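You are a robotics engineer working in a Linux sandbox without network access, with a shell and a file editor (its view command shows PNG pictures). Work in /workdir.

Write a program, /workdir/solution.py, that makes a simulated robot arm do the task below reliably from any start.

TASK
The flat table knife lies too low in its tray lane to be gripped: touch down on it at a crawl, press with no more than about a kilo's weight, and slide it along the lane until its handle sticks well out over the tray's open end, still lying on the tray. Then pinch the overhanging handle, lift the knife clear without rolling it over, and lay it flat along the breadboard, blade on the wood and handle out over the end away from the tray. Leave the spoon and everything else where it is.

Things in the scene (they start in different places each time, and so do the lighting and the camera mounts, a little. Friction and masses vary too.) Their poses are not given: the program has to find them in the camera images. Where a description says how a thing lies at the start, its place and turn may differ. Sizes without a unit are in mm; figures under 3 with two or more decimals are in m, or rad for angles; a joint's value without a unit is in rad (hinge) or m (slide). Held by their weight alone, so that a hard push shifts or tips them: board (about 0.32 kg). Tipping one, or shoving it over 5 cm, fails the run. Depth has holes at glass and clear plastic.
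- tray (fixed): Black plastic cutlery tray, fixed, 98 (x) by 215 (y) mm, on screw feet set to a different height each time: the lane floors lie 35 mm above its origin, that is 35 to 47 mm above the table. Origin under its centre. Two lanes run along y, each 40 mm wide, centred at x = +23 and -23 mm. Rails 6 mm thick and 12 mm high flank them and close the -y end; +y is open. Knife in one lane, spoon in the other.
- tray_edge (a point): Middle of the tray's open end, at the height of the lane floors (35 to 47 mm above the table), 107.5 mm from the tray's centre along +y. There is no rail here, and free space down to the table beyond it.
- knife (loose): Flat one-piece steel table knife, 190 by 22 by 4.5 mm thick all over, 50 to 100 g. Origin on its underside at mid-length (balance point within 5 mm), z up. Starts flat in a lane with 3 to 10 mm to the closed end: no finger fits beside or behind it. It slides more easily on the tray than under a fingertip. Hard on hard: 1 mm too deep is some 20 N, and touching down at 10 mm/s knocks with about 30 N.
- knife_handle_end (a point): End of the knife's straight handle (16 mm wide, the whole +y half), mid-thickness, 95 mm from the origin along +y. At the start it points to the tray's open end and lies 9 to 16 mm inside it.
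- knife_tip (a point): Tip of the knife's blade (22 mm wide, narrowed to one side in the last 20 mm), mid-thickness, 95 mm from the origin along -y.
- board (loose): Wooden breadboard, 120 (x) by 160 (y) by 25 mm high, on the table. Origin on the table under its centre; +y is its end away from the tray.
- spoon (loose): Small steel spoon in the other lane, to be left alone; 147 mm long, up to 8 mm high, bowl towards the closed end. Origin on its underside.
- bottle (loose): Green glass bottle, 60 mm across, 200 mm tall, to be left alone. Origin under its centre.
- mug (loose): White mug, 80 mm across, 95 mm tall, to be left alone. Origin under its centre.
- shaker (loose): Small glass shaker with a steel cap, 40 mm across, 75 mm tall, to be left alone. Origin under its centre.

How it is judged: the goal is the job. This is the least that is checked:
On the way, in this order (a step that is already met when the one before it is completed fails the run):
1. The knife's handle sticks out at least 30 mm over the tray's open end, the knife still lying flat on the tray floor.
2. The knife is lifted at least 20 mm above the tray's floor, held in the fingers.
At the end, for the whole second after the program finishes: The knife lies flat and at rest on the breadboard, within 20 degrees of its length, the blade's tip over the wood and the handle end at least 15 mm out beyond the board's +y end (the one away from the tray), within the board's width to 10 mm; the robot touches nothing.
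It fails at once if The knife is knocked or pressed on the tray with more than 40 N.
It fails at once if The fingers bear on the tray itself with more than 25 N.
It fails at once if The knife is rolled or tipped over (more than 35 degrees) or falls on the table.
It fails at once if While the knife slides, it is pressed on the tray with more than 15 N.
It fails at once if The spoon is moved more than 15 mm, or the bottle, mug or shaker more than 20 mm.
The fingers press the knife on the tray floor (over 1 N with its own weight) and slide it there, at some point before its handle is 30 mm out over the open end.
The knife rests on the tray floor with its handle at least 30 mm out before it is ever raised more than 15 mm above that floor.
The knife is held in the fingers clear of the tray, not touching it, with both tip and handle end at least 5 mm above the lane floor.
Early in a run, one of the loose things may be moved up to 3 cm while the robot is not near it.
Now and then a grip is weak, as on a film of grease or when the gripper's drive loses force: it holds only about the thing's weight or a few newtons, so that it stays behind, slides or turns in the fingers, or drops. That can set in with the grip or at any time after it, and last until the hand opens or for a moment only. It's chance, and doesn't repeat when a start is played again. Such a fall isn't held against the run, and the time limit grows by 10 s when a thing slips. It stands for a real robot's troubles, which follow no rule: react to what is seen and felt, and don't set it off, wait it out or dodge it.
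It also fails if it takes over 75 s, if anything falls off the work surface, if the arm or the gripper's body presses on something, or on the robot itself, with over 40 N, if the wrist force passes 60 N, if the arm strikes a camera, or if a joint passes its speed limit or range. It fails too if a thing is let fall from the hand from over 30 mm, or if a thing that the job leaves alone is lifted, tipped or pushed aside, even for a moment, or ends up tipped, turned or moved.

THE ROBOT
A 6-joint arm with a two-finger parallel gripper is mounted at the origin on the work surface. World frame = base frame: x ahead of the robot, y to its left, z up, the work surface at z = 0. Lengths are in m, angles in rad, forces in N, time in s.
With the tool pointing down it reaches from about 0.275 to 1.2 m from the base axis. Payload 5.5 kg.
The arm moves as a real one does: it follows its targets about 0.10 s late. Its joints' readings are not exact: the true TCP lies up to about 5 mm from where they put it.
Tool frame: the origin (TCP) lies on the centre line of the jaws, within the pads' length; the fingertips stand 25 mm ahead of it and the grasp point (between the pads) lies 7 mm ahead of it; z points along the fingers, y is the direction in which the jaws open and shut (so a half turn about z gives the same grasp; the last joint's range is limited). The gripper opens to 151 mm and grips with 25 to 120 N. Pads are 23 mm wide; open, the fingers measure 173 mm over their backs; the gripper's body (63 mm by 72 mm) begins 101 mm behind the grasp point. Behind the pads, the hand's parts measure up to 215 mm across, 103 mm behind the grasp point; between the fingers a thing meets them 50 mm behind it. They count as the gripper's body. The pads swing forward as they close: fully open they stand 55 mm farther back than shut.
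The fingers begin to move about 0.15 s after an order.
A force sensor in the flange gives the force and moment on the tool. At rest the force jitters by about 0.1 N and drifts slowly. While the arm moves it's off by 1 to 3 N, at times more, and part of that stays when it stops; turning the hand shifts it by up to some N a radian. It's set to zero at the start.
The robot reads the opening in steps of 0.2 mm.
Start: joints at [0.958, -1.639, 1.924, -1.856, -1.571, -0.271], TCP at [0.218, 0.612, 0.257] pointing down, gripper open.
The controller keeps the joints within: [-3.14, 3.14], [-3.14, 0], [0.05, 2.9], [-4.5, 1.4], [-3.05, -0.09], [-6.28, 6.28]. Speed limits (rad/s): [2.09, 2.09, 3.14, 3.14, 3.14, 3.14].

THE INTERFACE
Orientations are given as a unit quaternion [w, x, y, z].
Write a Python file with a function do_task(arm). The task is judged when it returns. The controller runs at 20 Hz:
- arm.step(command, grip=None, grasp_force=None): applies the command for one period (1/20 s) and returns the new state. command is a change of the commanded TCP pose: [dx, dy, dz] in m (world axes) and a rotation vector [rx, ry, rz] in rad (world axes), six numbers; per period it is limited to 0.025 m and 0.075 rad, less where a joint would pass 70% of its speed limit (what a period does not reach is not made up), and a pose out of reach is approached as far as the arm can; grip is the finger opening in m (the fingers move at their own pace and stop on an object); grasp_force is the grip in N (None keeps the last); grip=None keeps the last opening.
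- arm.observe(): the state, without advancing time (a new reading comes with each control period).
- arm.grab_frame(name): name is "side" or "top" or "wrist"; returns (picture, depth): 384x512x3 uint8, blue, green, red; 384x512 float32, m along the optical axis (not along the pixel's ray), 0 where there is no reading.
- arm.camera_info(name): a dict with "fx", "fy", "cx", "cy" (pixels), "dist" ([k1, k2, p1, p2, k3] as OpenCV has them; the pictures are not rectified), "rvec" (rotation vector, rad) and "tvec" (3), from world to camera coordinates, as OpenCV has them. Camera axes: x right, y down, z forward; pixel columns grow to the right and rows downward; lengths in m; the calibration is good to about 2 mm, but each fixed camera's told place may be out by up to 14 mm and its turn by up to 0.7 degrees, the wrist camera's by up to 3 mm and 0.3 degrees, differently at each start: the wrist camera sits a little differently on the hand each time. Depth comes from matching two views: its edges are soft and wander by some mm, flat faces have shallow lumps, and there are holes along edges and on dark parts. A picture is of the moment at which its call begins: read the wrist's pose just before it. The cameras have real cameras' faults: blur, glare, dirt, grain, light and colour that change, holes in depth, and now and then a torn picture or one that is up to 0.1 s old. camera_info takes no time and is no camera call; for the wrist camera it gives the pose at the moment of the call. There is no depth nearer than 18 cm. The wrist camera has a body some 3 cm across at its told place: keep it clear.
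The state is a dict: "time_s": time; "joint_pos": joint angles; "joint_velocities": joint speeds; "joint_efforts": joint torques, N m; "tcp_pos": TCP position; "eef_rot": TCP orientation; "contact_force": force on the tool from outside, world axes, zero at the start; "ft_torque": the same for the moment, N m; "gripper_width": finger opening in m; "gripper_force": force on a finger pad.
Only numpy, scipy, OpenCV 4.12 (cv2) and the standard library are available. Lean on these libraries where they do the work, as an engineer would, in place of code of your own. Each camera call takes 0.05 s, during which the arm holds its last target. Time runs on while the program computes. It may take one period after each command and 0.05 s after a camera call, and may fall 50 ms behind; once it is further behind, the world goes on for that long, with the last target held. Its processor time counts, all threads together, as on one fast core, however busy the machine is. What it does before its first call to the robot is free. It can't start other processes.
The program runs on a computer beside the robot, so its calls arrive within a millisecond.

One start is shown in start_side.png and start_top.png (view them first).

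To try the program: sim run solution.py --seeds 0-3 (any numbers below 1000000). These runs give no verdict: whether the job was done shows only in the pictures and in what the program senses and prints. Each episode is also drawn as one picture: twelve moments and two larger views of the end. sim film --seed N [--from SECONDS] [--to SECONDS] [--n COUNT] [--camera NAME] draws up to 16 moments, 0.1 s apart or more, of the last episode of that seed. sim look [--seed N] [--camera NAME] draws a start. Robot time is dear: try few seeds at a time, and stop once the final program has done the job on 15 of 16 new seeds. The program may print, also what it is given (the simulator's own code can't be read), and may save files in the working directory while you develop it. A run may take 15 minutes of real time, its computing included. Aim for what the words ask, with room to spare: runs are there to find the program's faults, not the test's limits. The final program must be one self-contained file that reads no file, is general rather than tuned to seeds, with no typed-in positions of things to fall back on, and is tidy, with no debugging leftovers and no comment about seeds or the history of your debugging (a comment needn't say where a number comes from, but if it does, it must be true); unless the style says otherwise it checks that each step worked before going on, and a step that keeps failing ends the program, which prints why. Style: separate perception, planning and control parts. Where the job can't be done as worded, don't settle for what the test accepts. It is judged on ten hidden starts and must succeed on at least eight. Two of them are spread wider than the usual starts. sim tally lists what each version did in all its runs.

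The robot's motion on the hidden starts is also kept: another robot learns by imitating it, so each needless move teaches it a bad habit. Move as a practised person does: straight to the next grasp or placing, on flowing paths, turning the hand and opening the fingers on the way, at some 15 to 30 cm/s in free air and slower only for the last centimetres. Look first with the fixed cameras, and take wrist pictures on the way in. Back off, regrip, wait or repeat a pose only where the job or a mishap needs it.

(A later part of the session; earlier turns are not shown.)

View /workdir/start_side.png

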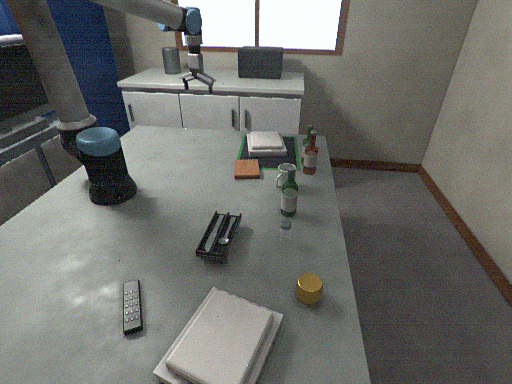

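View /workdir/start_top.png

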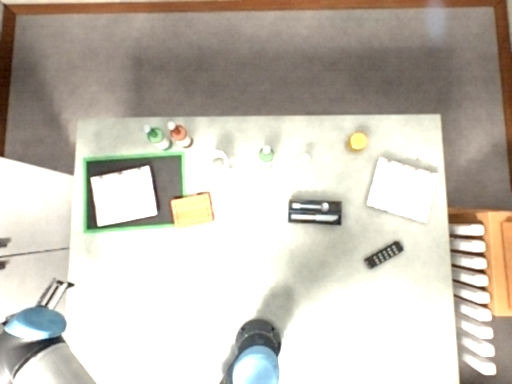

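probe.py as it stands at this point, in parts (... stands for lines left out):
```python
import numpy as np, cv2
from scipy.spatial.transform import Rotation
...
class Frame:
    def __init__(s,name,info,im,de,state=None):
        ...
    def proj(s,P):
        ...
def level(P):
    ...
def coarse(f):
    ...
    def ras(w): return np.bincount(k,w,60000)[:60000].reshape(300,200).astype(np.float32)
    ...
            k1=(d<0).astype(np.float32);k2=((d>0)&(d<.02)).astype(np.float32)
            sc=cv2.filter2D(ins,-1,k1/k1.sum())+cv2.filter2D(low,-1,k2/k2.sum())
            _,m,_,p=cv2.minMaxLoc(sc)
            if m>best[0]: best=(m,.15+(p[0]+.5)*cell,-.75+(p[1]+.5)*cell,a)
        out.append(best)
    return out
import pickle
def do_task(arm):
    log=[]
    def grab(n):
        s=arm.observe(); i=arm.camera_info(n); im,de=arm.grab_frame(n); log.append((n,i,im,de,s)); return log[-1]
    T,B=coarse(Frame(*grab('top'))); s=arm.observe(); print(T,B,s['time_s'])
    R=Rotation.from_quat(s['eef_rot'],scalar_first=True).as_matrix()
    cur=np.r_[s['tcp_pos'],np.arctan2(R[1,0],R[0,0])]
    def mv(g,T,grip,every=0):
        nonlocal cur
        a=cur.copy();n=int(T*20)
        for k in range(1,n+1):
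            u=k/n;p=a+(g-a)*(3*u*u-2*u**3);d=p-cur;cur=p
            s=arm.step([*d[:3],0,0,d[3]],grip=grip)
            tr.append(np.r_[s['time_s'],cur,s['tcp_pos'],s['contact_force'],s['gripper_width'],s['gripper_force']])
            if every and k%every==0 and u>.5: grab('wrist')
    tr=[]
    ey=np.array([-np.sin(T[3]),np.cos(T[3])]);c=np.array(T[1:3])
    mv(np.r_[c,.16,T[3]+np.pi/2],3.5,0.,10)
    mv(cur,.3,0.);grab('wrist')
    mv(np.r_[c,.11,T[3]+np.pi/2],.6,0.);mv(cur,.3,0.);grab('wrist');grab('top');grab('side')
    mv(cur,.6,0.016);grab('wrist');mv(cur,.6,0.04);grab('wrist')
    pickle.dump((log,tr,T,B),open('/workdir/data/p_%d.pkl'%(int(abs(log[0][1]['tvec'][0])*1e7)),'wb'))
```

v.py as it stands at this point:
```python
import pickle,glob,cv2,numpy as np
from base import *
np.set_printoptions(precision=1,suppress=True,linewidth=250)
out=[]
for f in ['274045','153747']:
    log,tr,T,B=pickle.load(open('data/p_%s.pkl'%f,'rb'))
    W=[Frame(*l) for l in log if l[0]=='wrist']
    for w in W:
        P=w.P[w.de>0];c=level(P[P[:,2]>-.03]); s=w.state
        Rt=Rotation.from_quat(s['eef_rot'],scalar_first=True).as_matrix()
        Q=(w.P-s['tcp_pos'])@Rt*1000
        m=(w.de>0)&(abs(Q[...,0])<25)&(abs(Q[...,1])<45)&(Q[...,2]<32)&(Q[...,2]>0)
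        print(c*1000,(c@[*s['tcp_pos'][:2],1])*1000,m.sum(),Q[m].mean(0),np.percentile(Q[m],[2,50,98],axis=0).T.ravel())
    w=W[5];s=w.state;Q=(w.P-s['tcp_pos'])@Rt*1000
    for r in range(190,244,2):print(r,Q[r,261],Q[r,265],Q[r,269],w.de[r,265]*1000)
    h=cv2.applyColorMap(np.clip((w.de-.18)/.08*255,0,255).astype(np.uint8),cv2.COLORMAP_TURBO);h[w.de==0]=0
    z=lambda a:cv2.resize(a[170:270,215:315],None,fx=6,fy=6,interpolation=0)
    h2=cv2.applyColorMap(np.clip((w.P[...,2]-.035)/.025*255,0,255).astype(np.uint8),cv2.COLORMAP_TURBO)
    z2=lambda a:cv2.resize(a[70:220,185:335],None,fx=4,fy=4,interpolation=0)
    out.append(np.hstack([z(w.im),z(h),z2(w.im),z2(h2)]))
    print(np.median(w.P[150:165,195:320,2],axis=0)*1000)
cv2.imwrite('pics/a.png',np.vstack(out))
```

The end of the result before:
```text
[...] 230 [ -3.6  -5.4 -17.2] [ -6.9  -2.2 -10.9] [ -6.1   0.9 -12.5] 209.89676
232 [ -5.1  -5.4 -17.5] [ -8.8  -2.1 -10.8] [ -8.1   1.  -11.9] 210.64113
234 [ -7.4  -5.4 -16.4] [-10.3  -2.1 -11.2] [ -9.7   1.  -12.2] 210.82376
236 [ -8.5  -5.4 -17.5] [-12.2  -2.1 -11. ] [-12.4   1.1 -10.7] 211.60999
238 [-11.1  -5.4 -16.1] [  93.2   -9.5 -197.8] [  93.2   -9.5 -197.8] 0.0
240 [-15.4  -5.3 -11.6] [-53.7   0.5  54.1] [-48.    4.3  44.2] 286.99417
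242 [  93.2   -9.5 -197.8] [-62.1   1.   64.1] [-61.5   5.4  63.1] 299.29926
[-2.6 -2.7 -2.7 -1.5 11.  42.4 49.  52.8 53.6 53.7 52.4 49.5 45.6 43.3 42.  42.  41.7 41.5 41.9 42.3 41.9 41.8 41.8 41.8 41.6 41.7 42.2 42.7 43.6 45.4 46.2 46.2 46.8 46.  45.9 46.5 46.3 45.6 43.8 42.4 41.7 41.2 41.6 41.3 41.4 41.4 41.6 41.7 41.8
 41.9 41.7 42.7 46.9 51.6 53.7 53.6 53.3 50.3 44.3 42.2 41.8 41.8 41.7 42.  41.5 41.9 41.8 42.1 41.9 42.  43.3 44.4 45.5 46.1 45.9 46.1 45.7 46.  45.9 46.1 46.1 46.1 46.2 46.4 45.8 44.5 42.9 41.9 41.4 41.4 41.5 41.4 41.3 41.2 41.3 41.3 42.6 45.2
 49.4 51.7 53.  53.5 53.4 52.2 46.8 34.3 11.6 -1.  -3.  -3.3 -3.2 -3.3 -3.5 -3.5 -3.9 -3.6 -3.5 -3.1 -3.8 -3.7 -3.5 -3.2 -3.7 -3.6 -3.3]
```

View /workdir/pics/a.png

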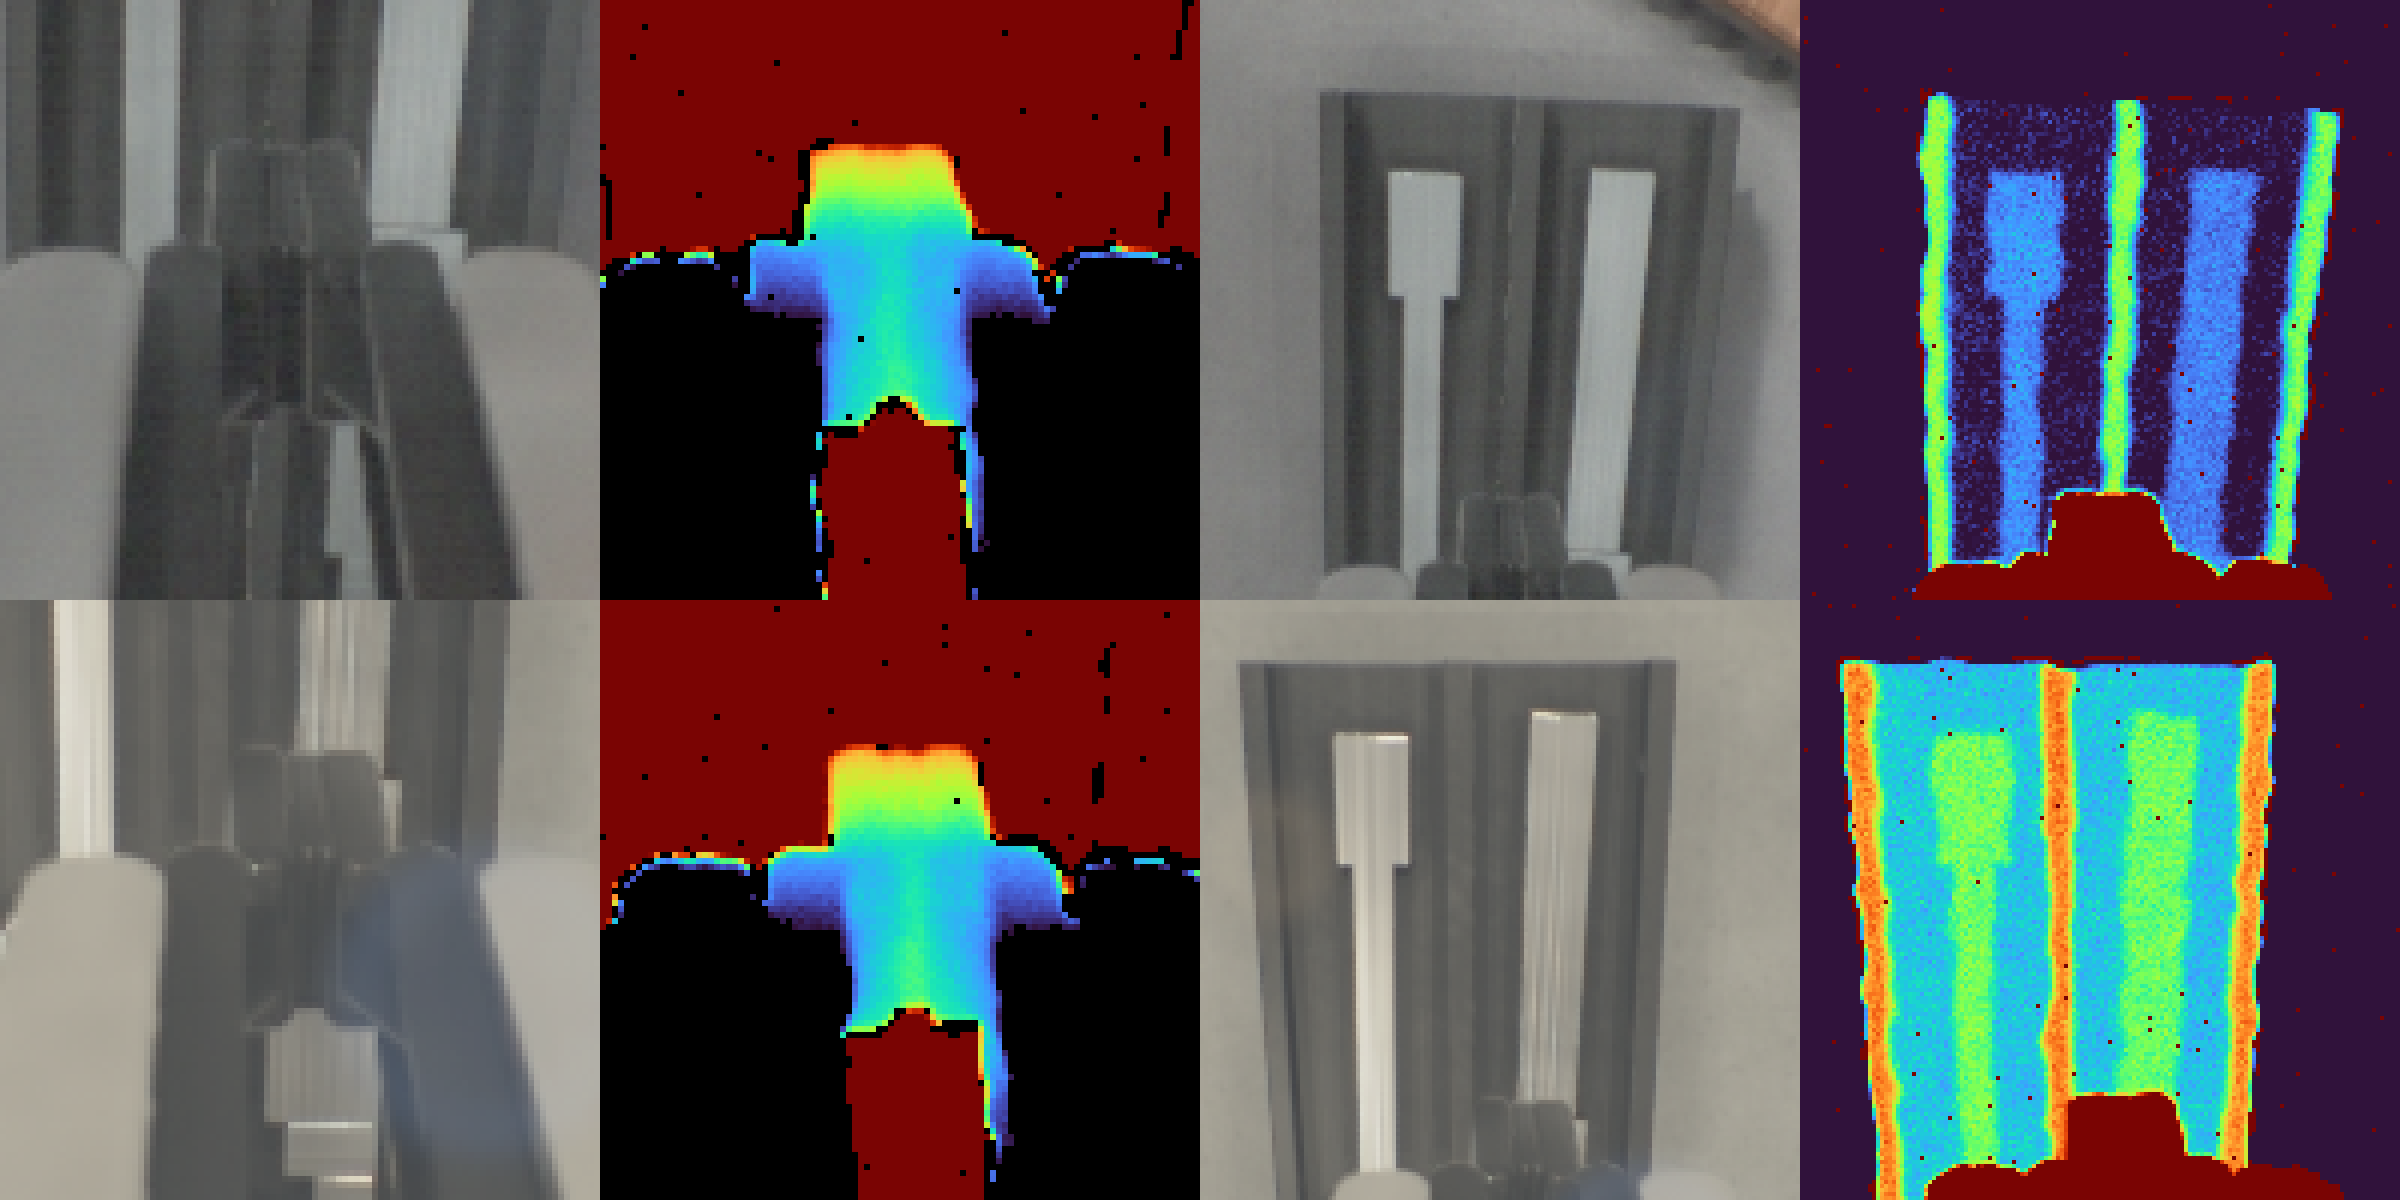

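```bash
cd /workdir; cat > solution.py <<'E'
"""Slide a table knife out of its tray lane, pinch its handle and lay it on the breadboard.

A hand pose is [x, y, z, yaw, pitch]: the place of the shut fingertips and the turn of the
hand frame, whose z points up the fingers, y along the jaws' travel and x to the wrist camera.
A thing's frame has x along its length, towards the end at which the knife's handle belongs.
"""
from dataclasses import dataclass

import cv2
import numpy as np
from scipy.interpolate import BSpline
from scipy.optimize import least_squares
from scipy.spatial.transform import Rotation
from scipy.special import expit

cv2.setNumThreads(1)

# The things (m); sizes are length by width.
TRAY_SIZE = (0.215, 0.098)
LANE_OFFSET, LANE_WIDTH, RAIL_HEIGHT = 0.023, 0.040, 0.012
BOARD_SIZE, BOARD_HEIGHT = (0.160, 0.120), 0.025
KNIFE_LENGTH, KNIFE_THICKNESS, HANDLE_SIZE = 0.190, 0.0045, (0.095, 0.016)

# The robot.
PERIOD = 0.05
TIP_AHEAD = 0.025           # shut fingertips ahead of the TCP
FINGER_LINK = 0.080         # radius on which the pads swing
FINGER_FLANK = 0.011        # hand x of the finger faces that the wrist camera sees
FINGER_SHOULDER = 0.0405    # hand z of the fingers' upper faces
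TOOL_DOWN = Rotation.from_euler("x", np.pi)

# The job.
PRESS_FROM_END = 0.100      # where the knife is pressed, from the handle's end
PINCH_FROM_END = 0.045      # where it is pinched
PINCH_DEPTH = 0.009         # fingertips below the knife's upper face
OVERHANG = 0.066            # handle beyond the tray, and later beyond the board
OVERHANG_SLACK = 0.006
HOVER = 0.015               # fingertips above the knife, clear of the rails
CRAWL_GAP = 0.003
CRAWL_SPEED, SLIDE_SPEED, NEAR_SPEED, CARRY_SPEED, TRAVEL_SPEED = 0.002, 0.03, 0.10, 0.20, 0.28
PRESS_FORCE, GRIP_FORCE = 5.0, 60.0
OPENING = 0.036
LIFT = 0.036
SLIP_ANGLE = np.radians(5)
TRIES = 4


class Failure(Exception):
    """A step of the job could not be done."""


def wrap(angle):
    return (angle + np.pi) % (2 * np.pi) - np.pi


@dataclass
class Frame:
    """A place with a heading and a pitch (positive: its x axis dips)."""
    origin: np.ndarray
    yaw: float
    pitch: float = 0.0

    @property
    def rotation(self):
        return Rotation.from_euler("ZY", [self.yaw, self.pitch])

    def local(self, points):
        return (points - self.origin) @ self.rotation.as_matrix()

    def world(self, x=0.0, y=0.0, z=0.0):
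        return self.origin + self.rotation.apply([x, y, z])

    def moved(self, x=0.0, y=0.0, z=0.0):
        return Frame(self.world(x, y, z), self.yaw, self.pitch)

    def pose(self, x=0.0, y=0.0, z=0.0):
        """The hand pose that lines up with this frame at a point of it."""
        return np.r_[self.world(x, y, z), self.yaw, self.pitch]


def hand_frame(state):
    turn = Rotation.from_quat(state["eef_rot"], scalar_first=True) * TOOL_DOWN
    yaw, pitch, _ = turn.as_euler("ZYX")
    return Frame(state["tcp_pos"] - turn.apply([0, 0, TIP_AHEAD]), yaw, pitch)


# ----------------------------------------------------------------------------------------------
# Perception. The tray's frame lies at its centre at floor height, the board's at the centre of
# its upper face, and the knife's on its upper face at the handle's end.
# ----------------------------------------------------------------------------------------------

@dataclass
class View:
    """One depth picture as world points."""
    points: np.ndarray
    eye: np.ndarray
    hand: Frame

    def near(self, frame, radius):
        offset = np.abs(self.points[:, :2] - frame.origin[:2])
        return self.points[(offset[:, 0] < radius) & (offset[:, 1] < radius)]

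    def onto_level(self, points, level):
        """Bring the points below a level up to it along their rays, filling in the shadows."""
        share = np.minimum((self.eye[2] - level) / (self.eye[2] - points[:, 2]), 1.0)
        return self.eye + (points - self.eye) * share[:, None]


@dataclass
class Hold:
    """How the knife sits in the hand."""
    droop: float    # rad, blade down
    depth: float    # its upper face above the fingertips
    stub: float     # handle beyond the jaws' centre line


class Cameras:
    def __init__(self, arm):
        self.arm = arm
        self.rays = {}
        self.mount_errors = []

    def view(self, name):
        state, info = self.arm.observe(), self.arm.camera_info(name)
        _, depth = self.arm.grab_frame(name)
        if name not in self.rays:
            self.rays[name] = pixel_rays(info, depth.shape)
        turn = cv2.Rodrigues(np.asarray(info["rvec"], float))[0]
        eye = -turn.T @ info["tvec"]
        points = (self.rays[name] * depth.reshape(-1, 1))[depth.ravel() > 0] @ turn + eye
        view = View(points, eye, hand_frame(state))
        if name == "wrist":
            self._align_with_fingers(view, shut=state["gripper_width"] < 0.001)
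        return view

    def _align_with_fingers(self, view, shut):
        """Take out the wrist camera's mounting error, measured on the shut fingers."""
        if shut and len(self.mount_errors) < 5:
            error = finger_offset(view)
            if error is not None:
                self.mount_errors.append(error)
        if self.mount_errors:
            shift = view.hand.rotation.apply(np.median(self.mount_errors, axis=0))
            view.points -= shift
            view.eye -= shift


def pixel_rays(info, shape):
    matrix = np.array([[info["fx"], 0, info["cx"]], [0, info["fy"], info["cy"]], [0, 0, 1]])
    pixels = np.dstack(np.indices(shape, dtype=float)[::-1]).reshape(-1, 1, 2)
    flat = cv2.undistortPoints(pixels, matrix, np.asarray(info["dist"], float)).reshape(-1, 2)
    return np.c_[flat, np.ones(len(flat))]


def finger_offset(view):
    """Where the shut fingers are seen less where they are, in the hand frame; None if unclear."""
    x, y, z = view.hand.local(view.near(view.hand, 0.025)).T
    shoulder = (np.abs(x + 0.002) < 0.006) & (np.abs(z - FINGER_SHOULDER) < 0.009)
    flank = (np.abs(x - FINGER_FLANK) < 0.007) & (np.abs(y) < 0.006) & (np.abs(z - 0.02) < 0.01)
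    if shoulder.sum() < 100 or flank.sum() < 30:
        return None
    return np.array([np.median(x[flank]) - FINGER_FLANK,
                     np.percentile(y[shoulder], [10, 90]).mean(),
                     np.median(z[shoulder]) - FINGER_SHOULDER])


def table_plane(points):
    """Coefficients (a, b, c) of the work surface as it is seen, z = a x + b y + c."""
    sample = points[::max(1, len(points) // 4000)]
    sample = sample[np.abs(sample[:, 2]) < 0.04]
    if len(sample) < 100:
        return np.zeros(3)
    design = np.c_[sample[:, :2], np.ones(len(sample))]
    plane = np.array([0, 0, np.median(sample[:, 2])])
    for tolerance in (0.016, 0.010, 0.007, 0.005):
        close = np.abs(sample[:, 2] - design @ plane) < tolerance
        plane = np.linalg.lstsq(design[close], sample[close, 2], rcond=None)[0]
    return plane


def heights(points, plane):
    return points[..., 2] - points[..., :2] @ plane[:2] - plane[2]


def box_distance(local, size):
    """Distance of points outside a centred rectangle, negative within."""
    return np.maximum(np.abs(local[..., 0]) - size[0] / 2, np.abs(local[..., 1]) - size[1] / 2)


def search_box(points, on_top, below, size, around, reach, turns, cell):
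    """Find the rectangle with most `on_top` points within and most `below` points round it.

    Returns its frame and a score: 1 for a perfect match, less for one partly hidden.
    """
    rim = 4
    half = int((reach + np.hypot(*size) / 2) / cell) + rim
    side = 2 * half + 1
    index = np.rint(around.local(points)[:, :2] / cell).astype(int) + half
    keep = ((index >= 0) & (index < side)).all(axis=1)
    flat = index[keep] @ [1, side]
    count = np.maximum(np.bincount(flat, minlength=side ** 2), 1)
    votes = np.dstack([(np.bincount(flat, 2.0 * label[keep] - 1, side ** 2) / count)
                       .reshape(side, side) for label in (on_top, below)]).astype(np.float32)
    inner = [int(length / cell) | 1 for length in size]
    outer = [cells + 2 * rim for cells in inner]
    margin = half - int(reach / cell)
    window = np.s_[margin:-margin, margin:-margin]
    best, best_score = around, -np.inf
    for turn in turns:
        warp = cv2.getRotationMatrix2D((half, half), np.degrees(turn), 1)
        turned = cv2.warpAffine(votes, warp, (side, side))
        within = cv2.boxFilter(turned, -1, inner, normalize=False)[window]
        ring = cv2.boxFilter(turned, -1, outer, normalize=False)[window] - within
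        match = within[..., 0] / np.prod(inner) + ring[..., 1] / (np.prod(outer) - np.prod(inner))
        _, score, _, spot = cv2.minMaxLoc(match / 2)
        if score > best_score:
            x, y = (np.array(spot) + margin - half) * cell
            best, best_score = Frame(around.origin, around.yaw + turn).moved(x, y), score
    return best, best_score


def refine_box(points, on_top, size, box):
    """Fit a rectangle's outline to the border of the `on_top` points."""
    local = box.local(points)
    border = np.flatnonzero(np.abs(box_distance(local, size)) < 0.006)
    border = border[::max(1, len(border) // 1500)]
    if len(border) < 50:
        return box
    flat, label = local[border, :2], on_top[border]

    def misfit(change):
        cos, sin = np.cos(change[2]), np.sin(change[2])
        moved = (flat - change[:2]) @ [[cos, -sin], [sin, cos]]
        return expit(-box_distance(moved, size) / 0.001) - label

    x, y, turn = least_squares(misfit, np.zeros(3), x_scale=[0.001, 0.001, 0.02], max_nfev=8).x
    return Frame(box.world(x, y), box.yaw + turn)


def at_level(frame, level):
    return Frame(np.r_[frame.origin[:2], level], frame.yaw)


def median_frame(frames):
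    """Consensus of several sightings, which outvotes a late or torn picture."""
    yaw = frames[0].yaw + np.median([wrap(frame.yaw - frames[0].yaw) for frame in frames])
    return Frame(np.median([frame.origin for frame in frames], axis=0), yaw)


def survey(view):
    """Rough frames of the tray and the board from a fixed camera, or None."""
    workspace = Frame(np.array([0.6, 0.0, 0.0]), 0.0)
    points = view.near(workspace, 0.75)
    points = points[points[:, 2] > -0.05]
    height = heights(points, table_plane(points))
    turns = np.radians(np.arange(0, 180, 6))
    found = []
    for size, low, high, level in ((TRAY_SIZE, 0.031, 0.066, 0.041),
                                   (BOARD_SIZE, 0.016, 0.033, BOARD_HEIGHT)):
        on_top = (height > low) & (height < high)
        box, score = search_box(points, on_top, height < low, size, workspace, 0.6, turns, 0.006)
        if score < 0.5:
            return None
        found.append(at_level(refine_box(points, on_top, size, box), level))
    tray, board = found
    if tray.local(board.origin)[0] < 0:
        tray.yaw = wrap(tray.yaw + np.pi)
    if board.local(tray.origin)[0] > 0:
        board.yaw = wrap(board.yaw + np.pi)
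    return tray, board


def find_slab(view, guess, size, low, high, percentile):
    """Frame of a raised rectangle near a guess, in a wrist view, or None.

    Its surface lies between `low` and `high` over the table; a percentile of it sets the level.
    """
    points = view.near(guess, 0.19)[::2]
    height = heights(points, table_plane(view.points))
    points, height = points[height < high], height[height < high]
    box, score = search_box(points, height > low, height < low, size, guess, 0.06,
                            np.radians(np.arange(-12, 13, 4)), 0.003)
    surface = points[(height > low) & (box_distance(box.local(points), size) < -0.004), 2]
    if score < 0.15 or len(surface) < 200:
        return None
    level = np.percentile(surface, percentile)
    on_top = points[:, 2] > level - 0.006
    points = view.onto_level(points, level)
    box = at_level(refine_box(points, on_top, size, box), level)
    x, y, _ = box.moved(size[0] / 2).local(points).T
    at_end = (np.abs(x) < 0.008) & (np.abs(y) < size[1] / 2)
    end_seen = min((at_end & (x < 0) & on_top).sum(), (at_end & (x > 0) & ~on_top).sum())
    return box if end_seen > 60 else None


def find_tray(view, guess):
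    return find_slab(view, guess, TRAY_SIZE, 0.030, 0.064, percentile=25)


def find_board(view, guess):
    return find_slab(view, guess, BOARD_SIZE, 0.018, 0.032, percentile=50)


def find_handle(view, guess, support, support_size, half_width):
    """The knife lying flat on a support, its handle within a strip round the guess.

    Returns its frame and how well the shape matches (1 at best), or (None, 0).
    """
    strip = guess.moved(-HANDLE_SIZE[0] / 2)
    points = view.near(strip, 0.14)
    rise = points[:, 2] - support.origin[2]
    points, rise = points[rise < 0.008], rise[rise < 0.008]
    points = view.onto_level(points, support.origin[2] + KNIFE_THICKNESS)
    keep = np.abs(strip.local(points)[:, 1]) < half_width
    points, rise = points[keep], rise[keep]
    overhanging = box_distance(support.local(points), support_size) > 0.003
    steel = rise > np.where(overhanging, -0.005, KNIFE_THICKNESS / 2)
    if steel.sum() < 150:
        return None, 0.0
    x, y, _ = strip.local(points[steel]).T
    end = np.sort(x)[-20]
    box = strip.moved(end - HANDLE_SIZE[0] / 2, np.median(y[x > end - HANDLE_SIZE[0]]))
    outer = box.local(points)[:, 0] > -0.037
    points, rise, steel = points[outer], rise[outer], steel[outer]
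    for _ in range(2):
        box = refine_box(points, steel, HANDLE_SIZE, box)
    distance = box_distance(box.local(points), HANDLE_SIZE)
    core = steel & (distance < -0.003)
    if core.sum() < 100:
        return None, 0.0
    match = (steel & (distance < 0)).sum() / (steel & (distance < 0.004) | (distance < 0)).sum()
    level = support.origin[2] + np.median(rise[core])
    return at_level(box.moved(HANDLE_SIZE[0] / 2), level), match


def lane_mouth(tray, side):
    return tray.moved(TRAY_SIZE[0] / 2, side * LANE_OFFSET)


def knife_lane(view, tray):
    """The side (1 or -1) of the knife's lane, or None: its handle is wider than a spoon's stem."""
    points = view.near(tray, 0.13)
    widths = {}
    for side in (1, -1):
        x, y, z = lane_mouth(tray, side).local(points).T
        patch = (np.abs(x + 0.075) < 0.025) & (np.abs(y) < 0.016) & (np.abs(z) < 0.008)
        if patch.sum() < 250:
            return None
        widths[side] = 0.032 * np.mean(z[patch] > KNIFE_THICKNESS / 2)
    return max(widths, key=widths.get) if abs(widths[1] - widths[-1]) > 0.003 else None


def find_knife_in_lane(view, tray, side):
    knife, match = find_handle(view, lane_mouth(tray, side), tray, TRAY_SIZE, 0.0155)
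    return knife if match > 0.75 else None


def find_hold(view):
    """How the knife sits between the jaws, or None if it is not there.

    The camera sees the handle's stub before the fingers and the blade through their gap.
    """
    x, y, z = view.hand.local(view.near(view.hand, 0.13)).T
    keep = (np.abs(y) < 0.005) & (np.abs(x) > 0.016) & (x < 0.09) & (np.abs(z) < 0.09)
    x, z = x[keep], z[keep]
    droops = np.radians(np.arange(-30, 60, 0.5))
    gaps = np.outer(np.cos(droops), z) - np.outer(np.sin(droops), x)
    votes = np.array([np.histogram(row, 22, (0.0, 0.022))[0] for row in gaps], np.float32)
    _, _, _, (column, row) = cv2.minMaxLoc(cv2.blur(votes, (3, 1), borderType=cv2.BORDER_CONSTANT))
    on_knife = np.abs(gaps[row] - (column + 0.5) * 0.001) < 0.002
    if on_knife.sum() < 80:
        return None
    slope, depth = np.polyfit(x[on_knife], z[on_knife], 1)
    stub = max(np.sort(x[on_knife])[-4], 0.0) * np.hypot(1, slope) + 0.002
    return Hold(np.arctan(slope), depth, stub)


def ground_level(points, plane, tray, board, margin):
    """Level of the table, the board or the tray's rails at or within a margin of each point."""
    level = points[..., 2] - heights(points, plane)
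    level = np.where(box_distance(board.local(points), BOARD_SIZE) < margin, board.origin[2], level)
    return np.where(box_distance(tray.local(points), TRAY_SIZE) < margin,
                    tray.origin[2] + RAIL_HEIGHT, level)


def find_loose_knife(view, tray, board):
    """The knife lying or leaning anywhere in a wrist view but down in a lane, or None."""
    cell, radius = 0.002, 0.26
    points = view.near(view.hand, radius)
    points = points[points[:, 2] < 0.11]
    points = points[points[:, 2] > 0.0025 + ground_level(points, table_plane(view.points),
                                                         tray, board, 0.006)]
    index = ((points[:, :2] - view.hand.origin[:2] + radius) / cell).astype(int)
    mask = np.zeros((int(2 * radius / cell) + 1,) * 2, np.uint8)
    mask[tuple(index.T)] = 1
    mask = cv2.morphologyEx(mask, cv2.MORPH_CLOSE, np.ones((3, 3), np.uint8))
    labels = cv2.connectedComponents(mask)[1][tuple(index.T)]
    sizes = np.bincount(labels)
    for label in np.argsort(-sizes)[:np.sum(sizes > 200)]:
        knife = fit_knife(points[labels == label], points, view.hand.yaw)
        if knife is not None:
            return knife
    return None


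def fit_knife(piece, points, heading):
    """The knife's frame, handle towards a heading, if a piece of the points is a flat bar."""
    sides = cv2.minAreaRect(piece[:, :2].astype(np.float32))[1]
    if not (0.012 < min(sides) < 0.045 and 0.06 < max(sides) < KNIFE_LENGTH + 0.025):
        return None
    bar = Frame(np.median(piece, axis=0), 0.0)
    for _ in range(2):
        dx, dy = cv2.fitLine(1000 * piece[:, :2], cv2.DIST_L2, 0, 0.01, 0.01).ravel()[:2]
        bar = Frame(piece.mean(axis=0), heading + wrap(2 * (np.arctan2(dy, dx) - heading)) / 2)
        x, _, z = bar.local(piece).T
        stations = np.rint(x / 0.008)
        ridge = np.array([(x[stations == s].mean(), np.percentile(z[stations == s], 70))
                          for s in np.unique(stations)[1:-1]])
        if len(ridge) < 4:
            return None
        slope, level = np.polyfit(*ridge.T, 1)
        piece = piece[np.abs(z - slope * x - level) < 0.003]
        if len(piece) < 150:
            return None
    bar = Frame(bar.world(z=level), bar.yaw, -np.arctan(slope))
    x, y, z = bar.local(points).T
    along = np.sort(x[(np.abs(x) < KNIFE_LENGTH) & (np.abs(y) < 0.008) & (np.abs(z) < 0.003)])
    if len(along) < 150 or not 0.13 < along[-8] - along[8] < KNIFE_LENGTH + 0.02:
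        return None
    return bar.moved(along[-8] + 0.001)


# ----------------------------------------------------------------------------------------------
# Planning
# ----------------------------------------------------------------------------------------------

class Path:
    """A timed, smooth path from the first pose to the last that rounds off those between."""
    LEVER = np.array([1, 1, 1, 0.2, 0.2])    # weighs turning against travel

    def __init__(self, poses, speed, acceleration=0.5):
        poses = np.array(poses)
        poses[:, 3] = np.unwrap(poses[:, 3])
        degree = min(2, len(poses) - 1)
        knots = np.r_[[0] * degree, np.linspace(0, 1, len(poses) - degree + 1), [1] * degree]
        self.poses = BSpline(knots, poses, degree)((1 - np.cos(np.linspace(0, np.pi, 200))) / 2)
        steps = np.diff(self.poses, axis=0) * self.LEVER
        lengths = np.linalg.norm(steps, axis=1) + 1e-12
        bends = np.linalg.norm(np.diff(steps / lengths[:, None], axis=0), axis=1) / lengths[1:]
        limits = np.r_[0, np.minimum(speed ** 2, acceleration / (bends + 1e-9)), 0]
        travelled = np.r_[0, np.cumsum(lengths)]
        apart = np.abs(travelled - travelled[:, None])
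        speeds = np.sqrt(np.min(limits + 2 * acceleration * apart, axis=1))
        self.times = np.r_[0, np.cumsum(2 * lengths / (speeds[1:] + speeds[:-1]))]
        self.duration, self.goal = self.times[-1], poses[-1]

    def at(self, time):
        return np.array([np.interp(time, self.times, axis) for axis in self.poses.T])


def raised(pose, height):
    return pose + [0, 0, height, 0, 0]


def at_height(pose, height):
    return raised(pose, height - pose[2])


def pad_setback(opening):
    """How far the fingertips stand back from where they are when shut."""
    return FINGER_LINK - np.sqrt(FINGER_LINK ** 2 - (opening / 2) ** 2)


def overhang(knife, support, size):
    return support.local(knife.origin)[0] - size[0] / 2


def approach_route(start, tray, points):
    """From the start to above the tray, over whatever stands near the way."""
    goal = tray.pose(z=KNIFE_THICKNESS + HOVER + 0.025)
    span = goal[:2] - start[:2]
    x, y, z = Frame(np.r_[start[:2], 0], np.arctan2(span[1], span[0])).local(points).T
    on_way = (x > 0.2) & (x < np.linalg.norm(span)) & (np.abs(y) < 0.09) & (z < 0.25)
    tallest = np.sort(z[on_way])[-5] if on_way.sum() > 5 else 0.0
    return [at_height(goal, max(0.17, tallest + 0.06)), goal]


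def press_pose(knife, tray, side):
    """Fingertips on the middle of the knife, square to the lane and clear of its rails."""
    lane = lane_mouth(tray, side)
    x, y, z = lane.local(knife.world(-PRESS_FROM_END))
    return lane.pose(x, np.clip(y, -0.005, 0.005), z)


def slide_goal(pose, knife, tray, side):
    """Where the pressing fingertips must go for the handle to stick out far enough."""
    lane = lane_mouth(tray, side)
    x, y, z = lane.local(pose[:3])
    x = min(x + OVERHANG - overhang(knife, tray, TRAY_SIZE), -0.018)
    return lane.pose(x, np.clip(y, -0.003, 0.003), z)


def pinch_pose(knife, free_length=OVERHANG):
    """Pads astride the handle, near the balance point but clear of the support's edge."""
    return knife.pose(-PINCH_FROM_END + max(0.0, OVERHANG - free_length), 0, -PINCH_DEPTH)


def lay_pose(board, hold):
    """The hand pose that has the knife flat along the board and the fingers beyond its end."""
    beyond = OVERHANG - PINCH_FROM_END + 0.006 * abs(np.sin(hold.droop))
    grip_point = board.world(BOARD_SIZE[0] / 2 + beyond, 0, KNIFE_THICKNESS)
    return Frame(grip_point, board.yaw, hold.droop).pose(z=-hold.depth)


def carry_route(start, goal, height):
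    """Up to a height, off along the knife's length, across and down."""
    first, last = at_height(start, height), at_height(goal, height)
    span = last - first
    lead = min(0.04, np.linalg.norm(span[:2]) / 3)
    onward = first + lead * np.array([np.cos(start[3]), np.sin(start[3]), 0, 0, 0])
    before = last.copy()
    before[:2] -= 1.5 * lead * span[:2] / (np.linalg.norm(span[:2]) + 1e-9)
    onward[4] = goal[4]
    return [first, onward, before, last, goal]


def lies_well(knife, board):
    """Whether the knife is flat along the board with its blade on it and its handle out."""
    tip = board.local(knife.world(-KNIFE_LENGTH))
    return (abs(wrap(knife.yaw - board.yaw)) < np.radians(12) and abs(knife.pitch) < SLIP_ANGLE
            and 0.022 < overhang(knife, board, BOARD_SIZE) < 0.086
            and abs(board.local(knife.origin)[1]) < BOARD_SIZE[1] / 2 - 0.01
            and box_distance(tip, BOARD_SIZE) < -0.005)


# ----------------------------------------------------------------------------------------------
# Control
# ----------------------------------------------------------------------------------------------

class Hand:
    """Drives the arm through absolute hand poses."""

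    def __init__(self, arm):
        self.arm = arm
        self.state = arm.observe()
        self.pose = hand_frame(self.state).pose()
        self.goal = self.pose
        self.opening = None

    @property
    def force(self):
        return self.state["contact_force"]

    @property
    def grips_handle(self):
        return abs(self.state["gripper_width"] - HANDLE_SIZE[1] - 0.002) < 0.006

    def step(self, pose):
        old, new = Frame(self.pose[:3], *self.pose[3:]), Frame(pose[:3], *pose[3:])
        command = np.r_[new.world(z=TIP_AHEAD) - old.world(z=TIP_AHEAD),
                        (new.rotation * old.rotation.inv()).as_rotvec()]
        self.state = self.arm.step(command, grip=self.opening, grasp_force=GRIP_FORCE)
        self.pose = pose

    def settle(self):
        """Let the arm catch up in free air, and take over the pose that it has reached."""
        for _ in range(10):
            before = self.state["tcp_pos"]
            self.step(self.pose)
            if np.linalg.norm(self.state["tcp_pos"] - before) < 0.0003:
                break
        reached = hand_frame(self.state).pose()
        if np.linalg.norm(reached[:3] - self.pose[:3]) > 0.001:
            self.pose = reached

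    def move(self, route, speed, watch=None, force_limit=15.0, acceleration=0.5):
        """Follow a route; False if a contact or the watcher stopped it.

        `watch` is called every few periods and takes one picture. It may change `self.goal`,
        to which the motion then bends, or return False to stop.
        """
        path = Path([self.pose, *route], speed, acceleration)
        self.goal = path.goal
        unloaded = self.force
        eased, bend = np.zeros(5), np.zeros(5)
        time, count = 0.0, 0
        while True:
            count += 1
            looking = watch is not None and count % 4 == 0 and time < path.duration - 0.2
            time += 1.5 * PERIOD if looking else PERIOD
            change = self.goal - path.goal
            change[3] = wrap(change[3])
            eased += np.clip(0.45 * (change - eased), -0.005 / Path.LEVER, 0.005 / Path.LEVER)
            bend += 0.45 * (eased - bend)
            arrived = time >= path.duration and np.abs((change - bend) * Path.LEVER).max() < 0.0005
            self.step(path.at(time) + (change if arrived else bend))
            if np.linalg.norm(self.force - unloaded) > force_limit:
                self.step(path.at(time - 4 * PERIOD) + bend)
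                return False
            if arrived:
                return True
            if looking:
                if watch() is False:
                    return False
                time += 0.5 * PERIOD

    def touch_down(self, lowest, speed=CRAWL_SPEED, force=1.5):
        """Crawl down to a contact; the vertical force reading before it, or None without one."""
        self.step(raised(self.pose, -speed * PERIOD))
        readings = [self.force[2]]
        while self.pose[2] > lowest:
            self.step(raised(self.pose, -speed * PERIOD))
            unloaded = np.median(readings[-12:])
            if self.force[2] - unloaded > (force if len(readings) > 4 else 2 * force):
                return unloaded
            readings.append(self.force[2])
        return None

    def slide(self, goal, unloaded):
        """Move level to a goal, pressing down lightly; False if blocked or contact is lost."""
        path = Path([self.pose, goal], SLIDE_SPEED, acceleration=0.08)
        lowest, time = self.pose[2] - 0.002, 0.0
        while time < path.duration + PERIOD:
            excess = self.force[2] - unloaded - PRESS_FORCE
            if self.pose[2] < lowest or np.linalg.norm(self.force[:2]) > 12:
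                return False
            if time > 0 or abs(excess) < 2:
                time += PERIOD
            self.step(at_height(path.at(time), self.pose[2] + 1e-5 * excess))
        return True

    def set_jaws(self, opening):
        """Move the fingers and wait until they have arrived or bear on something."""
        self.opening = opening
        for _ in range(20):
            before = self.state["gripper_width"]
            self.step(self.pose)
            width = self.state["gripper_width"]
            stalled = abs(width - before) < 0.0003 and self.state["gripper_force"] > GRIP_FORCE / 2
            if abs(width - opening) < 0.003 or (stalled and opening < width):
                return


# ----------------------------------------------------------------------------------------------
# The job
# ----------------------------------------------------------------------------------------------

class Job:
    def __init__(self, arm):
        self.cameras, self.hand = Cameras(arm), Hand(arm)
        self.tray = self.board = self.knife = self.side = None

    def run(self):
        self.approach()
        in_lane = True
        for _ in range(TRIES):
            if in_lane:
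                self.slide_out()
            gripped = self.pinch_at_tray() if in_lane else self.pick_up_loose()
            if gripped and self.carry(in_lane):
                self.lay_down()
            self.let_go()
            in_lane = self.locate_knife()
            if not in_lane and lies_well(self.knife, self.board):
                return
            print("The knife is not in its place yet: taking it again.")
        raise Failure("the knife would not stay in the fingers or on the board")

    def move(self, route, speed, **options):
        if not self.hand.move(route, speed, **options):
            raise Failure("the hand met something in its way")

    def look_at_tray(self, view):
        """Update the tray and the knife from a wrist view; False if it is not seen in its lane."""
        tray = find_tray(view, self.tray)
        side = self.side or (tray and knife_lane(view, tray))
        knife = side and find_knife_in_lane(view, tray or self.tray, side)
        if knife:
            self.tray, self.knife = tray or self.tray, knife
        return bool(knife)

    def hover_pose(self):
        side = np.sign(self.tray.local(self.knife.origin)[1])
        return raised(press_pose(self.knife, self.tray, side), HOVER)

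    def approach(self):
        """Find the things from above and bring the shut fingers over the knife."""
        for _ in range(TRIES):
            view = self.cameras.view("top")
            found = survey(view)
            if found:
                break
        else:
            raise Failure("the tray and the board were not found")
        self.tray, self.board = found

        def home_in():
            if self.look_at_tray(self.cameras.view("wrist")):
                self.hand.goal = self.hover_pose()

        self.hand.opening = 0.0
        route = approach_route(self.hand.pose, self.tray, view.points)
        self.move(route, TRAVEL_SPEED, watch=home_in, watch_last=1.3, acceleration=0.35)
        for _ in range(TRIES):
            self.hand.settle()
            if self.look_at_tray(self.cameras.view("wrist")):
                self.side = np.sign(self.tray.local(self.knife.origin)[1])
                return
            self.move([at_height(self.tray.pose(-0.015), self.hand.pose[2] + 0.02)], NEAR_SPEED)
        raise Failure("the knife was not found in the tray")

    def slide_out(self):
        """Press on the knife and draw it along the lane until the handle is seen to be out."""
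        hand = self.hand
        for attempt in range(TRIES):
            if overhang(self.knife, self.tray, TRAY_SIZE) > OVERHANG - OVERHANG_SLACK:
                return
            hover = self.hover_pose()
            route = [hover, raised(hover, CRAWL_GAP - HOVER)]
            if attempt:
                route.insert(0, raised(hand.pose, HOVER))
            if hand.opening:
                hand.set_jaws(0.0)
            self.move(route, NEAR_SPEED, acceleration=0.15)
            unloaded = hand.touch_down(self.knife.origin[2] - 0.006)
            if unloaded is None:
                raise Failure("the fingertips did not feel the knife")
            hand.slide(slide_goal(hand.pose, self.knife, self.tray, self.side), unloaded)
            if not any(self.look_at_tray(self.cameras.view("wrist")) for _ in range(TRIES)):
                raise Failure("the knife was lost from sight after sliding")
        if overhang(self.knife, self.tray, TRAY_SIZE) < 0.045:
            raise Failure("the knife would not slide out far enough")

    def pinch_at_tray(self):
        """Hop over to the overhanging handle, opening once above the rails, and grip it."""
        hand = self.hand
        goal = pinch_pose(self.knife, overhang(self.knife, self.tray, TRAY_SIZE))
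        height = self.knife.origin[2] + 0.022
        route = [at_height(goal, height), goal]
        if hand.pose[2] < height:
            route.insert(0, at_height(hand.pose, height))
        self.move(route, NEAR_SPEED, acceleration=0.3, open_above=self.knife.origin[2] + 0.008)
        hand.set_jaws(0.0)
        return hand.grips_handle

    def pick_up_loose(self):
        """Grip the handle wherever the knife has come to lie, feeling for the ground under it."""
        hand = self.hand
        goal = pinch_pose(self.knife)
        above = raised(goal, PINCH_DEPTH - KNIFE_THICKNESS / 2)
        self.move([raised(above, 0.05), above], CARRY_SPEED, acceleration=0.25)
        if hand.touch_down(goal[2], 2 * CRAWL_SPEED) is not None:
            self.move([raised(hand.pose, pad_setback(OPENING) + 0.0007)], NEAR_SPEED)
        hand.set_jaws(0.0)
        return hand.grips_handle

    def see_hold(self, view=None):
        """How the knife sits in the hand, on a second look if the first shows none."""
        if not self.hand.grips_handle:
            return None
        return (find_hold(view or self.cameras.view("wrist"))
                or find_hold(self.cameras.view("wrist")))

    def carry(self, from_lane):
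        """Bring the knife to just above its place; False if it was lost or put back."""
        hand = self.hand
        start = hand.pose
        hold = Hold(0.0, -self.knife.local(start[:3])[2], PINCH_FROM_END)
        height = max(self.tray.origin[2] + KNIFE_THICKNESS - hold.depth, start[2]) + LIFT
        sightings = []

        def watch():
            view = self.cameras.view("wrist")
            seen = self.see_hold(view)
            if seen is None or abs(seen.droop - hold.droop) > SLIP_ANGLE:
                return False
            self.track_board(view, sightings, hold)

        goal = raised(lay_pose(self.board, hold), CRAWL_GAP)
        if hand.move(carry_route(start, goal, height), CARRY_SPEED, watch, acceleration=0.4):
            return True
        print("The knife slipped in the fingers.")
        if from_lane and np.linalg.norm(hand.pose[:2] - start[:2]) < 0.04:
            if hand.grips_handle:
                hand.move([at_height(start, hand.pose[2]), raised(start, 0.001)], NEAR_SPEED,
                          force_limit=8.0, acceleration=0.15)
            return False
        return self.carry_slipped(height, sightings)

    def track_board(self, view, sightings, hold):
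        """Aim the hand's motion at the board as it has been seen from close by."""
        if view.hand.local(self.board.world(BOARD_SIZE[0] / 2))[0] < 0.17:
            board = find_board(view, self.board)
            if board:
                sightings.append(board)
                self.board = median_frame(sightings[-3:])
                self.hand.goal = raised(lay_pose(self.board, hold), CRAWL_GAP)

    def carry_slipped(self, height, sightings):
        """Bring on a knife that has turned in the fingers; False if it drops.

        The hand pitches to level it. One that hangs too loosely to follow is drawn gently
        onto the board, which takes the blade's weight.
        """
        hand = self.hand
        hand.settle()
        hold = self.see_hold()
        if hold is None:
            return False
        before = hold.droop
        hand.move([np.r_[hand.pose[:2], height, hand.pose[3], np.clip(before, -0.6, 0.6)]],
                  CARRY_SPEED)
        hand.settle()
        hold = self.see_hold()
        if hold is None:
            return False
        if hold.droop - before > SLIP_ANGLE:
            hold = Hold(0.0, hold.depth * np.cos(hold.droop), hold.stub)

        def watch():
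            self.track_board(self.cameras.view("wrist"), sightings, hold)
            return bool(hand.grips_handle)

        goal = raised(lay_pose(self.board, hold), CRAWL_GAP)
        return hand.move(carry_route(hand.pose, goal, height)[1:], NEAR_SPEED, watch, force_limit=8.0)

    def lay_down(self):
        """Lower the knife until the board takes its weight."""
        if self.hand.touch_down(self.hand.pose[2] - 0.014, 2.5 * CRAWL_SPEED) is None:
            print("The board was not felt under the knife.")

    def let_go(self):
        """Open the fingers, low over the ground if they still hold the knife, and rise."""
        self.hand.set_jaws(OPENING)
        self.move([at_height(self.hand.pose, self.tray.origin[2] + 0.06)], CARRY_SPEED)
        self.hand.settle()

    def locate_knife(self):
        """Find the knife after letting go of it; True if it lies in its lane."""
        view = self.cameras.view("wrist")
        self.board = find_board(view, self.board) or self.board
        knife, match = find_handle(view, at_level(view.hand, 0).moved(PINCH_FROM_END),
                                   self.board, BOARD_SIZE, 0.0155)
        if match > 0.75 and lies_well(knife, self.board):
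            self.knife = knife
            return False
        if self.look_at_tray(view):
            return True
        spot = at_level(view.hand, 0.20)
        for back in (0.15, 0.24, 0.05):
            self.move([at_height(self.hand.pose, 0.20), spot.pose(-back)], TRAVEL_SPEED)
            self.hand.settle()
            view = self.cameras.view("wrist")
            self.board = find_board(view, self.board) or self.board
            knife = find_loose_knife(view, self.tray, self.board)
            if knife:
                self.knife = knife
                return False
            if self.look_at_tray(view):
                return True
        raise Failure("the knife was not found again")


def do_task(arm):
    try:
        Job(arm).run()
        print("Done: the knife lies on the board.")
    except Failure as failure:
        print(f"Stopped: {failure}.")
E
python3 - <<'E'
s=open('/workdir/solution.py').read()
s=s.replace('''    def move(self, route, speed, watch=None, force_limit=15.0, acceleration=0.5):
        """Follow a route; False if a contact or the watcher stopped it.

        `watch` is called every few periods and takes one picture. It may change `self.goal`,
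        to which the motion then bends, or return False to stop.
''','''    def move(self, route, speed, watch=None, watch_last=np.inf, open_above=np.inf,
             force_limit=15.0, acceleration=0.5):
        """Follow a route; False if a contact or the watcher stopped it.

        `watch` is called every few periods of the last `watch_last` seconds and takes one
        picture. It may change `self.goal`, to which the motion then bends, or return False to
        stop. The fingers open on the way once they are higher than `open_above`.
''')
s=s.replace("looking = watch is not None and count % 4 == 0 and time < path.duration - 0.2","looking = watch and count % 4 == 0 and 0.2 < path.duration - time < watch_last")
s=s.replace("""            self.step(path.at(time) + (change if""","""            if self.pose[2] > open_above:
                self.opening = OPENING
            self.step(path.at(time) + (change if""")
open('/workdir/solution.py','w').write(s)
E
cat > devtail.py <<'E'

import pickle as _pk, time as _tm
_real=do_task
class _Rec:
    def __init__(s,a): s.a=a; s.tr=[]; s.fr=[]; s.job=None
    def observe(s): return s.a.observe()
    def camera_info(s,n): return s.a.camera_info(n)
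    def grab_frame(s,n):
        st=s.a.observe(); i=s.a.camera_info(n); im,de=s.a.grab_frame(n); s.fr.append((n,i,im,de,st)); return im,de
    def step(s,c,grip=None,grasp_force=None):
        if 'inject' in globals(): grip=inject(s,grip)
        st=s.a.step(c,grip=grip,grasp_force=grasp_force); s.tr.append((np.array(c),st)); return st
def _f(r):
    if isinstance(r,Frame): return '[%s yaw %.1f p %.1f]'%(np.round(r.origin*1000,1),np.degrees(r.yaw),np.degrees(r.pitch))
    if isinstance(r,Hold): return 'droop %.1f depth %.1f'%(np.degrees(r.droop),r.depth*1000)
    if isinstance(r,tuple): return ' '.join(map(_f,r))
    if isinstance(r,np.ndarray): return str(np.round(r*1000,1))
    if isinstance(r,float): return '%.2f'%r
    return str(r)
def do_task(arm):
    rec=_Rec(arm); ev=rec.ev=[]
    def tap(f,n):
        def g(*a,**k):
            t0=arm.observe()['time_s']; r=f(*a,**k); st=arm.observe(); ev.append((t0,st['time_s'],n,_f(r),_f(hand_frame(st)))); return r
        return g
    for n in 'survey finger_offset find_tray find_board find_handle knife_lane find_hold find_loose_knife lies_well'.split(): globals()[n]=tap(globals()[n],n)
    for n in 'move touch_down slide set_jaws'.split(): setattr(Hand,n,tap(getattr(Hand,n),n))
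    try: _real(rec)
    finally:
        k=int(abs(rec.fr[0][1]['tvec'][0])*1e7); print('log',k)
        _pk.dump((rec.fr,rec.tr,ev),open('/workdir/data/r_%d.pkl'%k,'wb'))
E
cat > off.py <<'E'
import pickle,time,numpy as np
from solution import *
exec(open('devtail.py').read().split('def do_task')[0])
class Fake:
    def set(s,l): s.l=l; return l[0]
    def observe(s): return s.l[4]
    def camera_info(s,n): return s.l[1]
    def grab_frame(s,n): return s.l[2],s.l[3]
if __name__=='__main__':
  for f in ['274045','153747']:
    log=pickle.load(open('data/p_%s.pkl'%f,'rb'))[0]
    a=Fake();C=Cameras(a);t=time.time();tray,board=survey(C.view(a.set(log[0])));print(_f((tray,board)),time.time()-t)
    for l in log:
        if l[0]!='wrist':continue
        t=time.time();v=C.view(a.set(l));t1=time.time();T=find_tray(v,tray);sd=T and knife_lane(v,T);t2=time.time()
        print(_f(C.mount_errors[-1]),_f(T),sd,T and [_f(find_handle(v,lane_mouth(T,s),T,TRAY_SIZE,.0155)) for s in (1,-1)],np.round([t1-t,t2-t1,time.time()-t2],3),_f(find_board(v,board)))
E
OMP_NUM_THREADS=1 python3 off.py
```

```text
[[ 534.2 -151.3   41. ] yaw 105.9 p 0.0] [[542.5  78.8  25. ] yaw 77.5 p 0.0] 0.18045449256896973
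[-0.5  3.5  1.9] None None None [0.033 0.009 0.   ] [[547.3  61.5  20.6] yaw 77.9 p 0.0]
[-0.5  3.6  1.6] None None None [0.019 0.014 0.   ] [[569.5  50.   20.4] yaw 78.0 p 0.0]
[-0.4  3.6  2. ] [[ 538.1 -165.4   32.9] yaw 106.1 p 0.0] -1 ['[[489.2 -86.9  37.6] yaw 109.5 p 0.0] 0.78', '[[535.5 -70.7  36.9] yaw 104.4 p 0.0] 0.88'] [0.015 0.023 0.025] [[569.6  50.3  20.5] yaw 77.5 p 0.0]
[-0.3  3.7  1.8] [[ 537.9 -166.7   33.2] yaw 105.8 p 0.0] -1 ['[[489.7 -86.9  37.6] yaw 106.0 p 0.0] 0.72', '[[535.4 -71.9  37.3] yaw 105.1 p 0.0] 0.89'] [0.014 0.025 0.03 ] None
[-0.3  3.6  1.6] [[ 537.7 -166.8   33.3] yaw 105.8 p 0.0] -1 ['[[489.6 -86.9  37.7] yaw 105.4 p 0.0] 0.73', '[[535.4 -71.5  37.3] yaw 105.0 p 0.0] 0.91'] [0.013 0.026 0.034] None
[-0.3  3.6  1.6] [[ 537.6 -166.8   33.2] yaw 105.4 p 0.0] -1 ['[[489.8 -86.9  37.8] yaw 106.4 p 0.0] 0.72', '[[535.8 -71.6  37.2] yaw 104.6 p 0.0] 0.92'] [0.01  0.03  0.037] None
[-0.3  3.6  1.6] [[ 537.8 -166.7   33.3] yaw 105.8 p 0.0] -1 ['[[489.9 -86.8  37.8] yaw 106.7 p 0.0] 0.72', '[[535.6 -71.6  37.3] yaw 104.9 p 0.0] 0.91'] [0.01  0.028 0.035] None
[-0.3  3.6  1.6] [[ 537.4 -166.8   33.3] yaw 105.3 p 0.0] -1 ['[[490.1 -87.1  37.8] yaw 105.5 p 0.0] 0.71', '[[535.4 -71.3  37.2] yaw 105.2 p 0.0] 0.92'] [0.01  0.028 0.036] None
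[[ 533.8 -224.5   41. ] yaw 76.0 p 0.0] [[480.  259.7  25. ] yaw 106.9 p 0.0] 0.17024827003479004
[-1.9  0.6  1. ] [[ 535.8 -221.7   41.2] yaw 84.0 p 0.0] -1 ['[[ 519.9 -130.3   44.7] yaw 71.4 p 0.0] 0.79', '[[ 565.7 -137.6   45.1] yaw 74.1 p 0.0] 0.88'] [0.033 0.02  0.026] [[475.9 264.2  20. ] yaw 105.9 p 0.0]
[-1.9  0.4  0.9] [[ 538.  -239.2   38.8] yaw 74.8 p 0.0] None ['None 0.00', '[[ 568.9 -148.9   42.7] yaw 74.5 p 0.0] 0.86'] [0.014 0.021 0.02 ] None
[-1.7  0.4  1.2] [[ 517.8 -223.9   40.5] yaw 75.9 p 0.0] -1 ['[[ 519.  -130.5   45.1] yaw 75.1 p 0.0] 0.79', '[[ 564.1 -137.    44.7] yaw 73.6 p 0.0] 0.91'] [0.013 0.024 0.031] None
[-1.6  0.4  1. ] [[ 517.6 -228.7   40.2] yaw 75.6 p 0.0] -1 ['[[ 520.3 -133.8   44.5] yaw 74.4 p 0.0] 0.74', '[[ 564.8 -141.    44.3] yaw 74.6 p 0.0] 0.92'] [0.013 0.027 0.034] None
[-1.6  0.3  0.8] [[ 516.3 -225.4   40.8] yaw 76.2 p 0.0] -1 ['[[ 518.9 -130.4   44.9] yaw 74.3 p 0.0] 0.74', '[[ 563.3 -137.7   44.9] yaw 74.5 p 0.0] 0.91'] [0.013 0.028 0.036] None
[-1.6  0.3  0.8] [[ 516.1 -224.5   40.8] yaw 75.7 p 0.0] -1 ['[[ 519.1 -130.3   45.1] yaw 74.1 p 0.0] 0.73', '[[ 563.4 -137.    45. ] yaw 74.7 p 0.0] 0.93'] [0.009 0.03  0.039] None
[-1.6  0.3  0.8] [[ 516.5 -224.5   40.8] yaw 76.0 p 0.0] -1 ['[[ 519.  -130.2   45.2] yaw 74.4 p 0.0] 0.74', '[[ 563.5 -137.4   45. ] yaw 74.5 p 0.0] 0.93'] [0.009 0.031 0.04 ] None
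[-1.6  0.3  0.8] [[ 516.7 -224.7   40.9] yaw 76.2 p 0.0] -1 ['[[ 519.  -130.2   45.2] yaw 74.7 p 0.0] 0.72', '[[ 563.5 -137.4   45. ] yaw 74.4 p 0.0] 0.90'] [0.009 0.029 0.04 ] None
```

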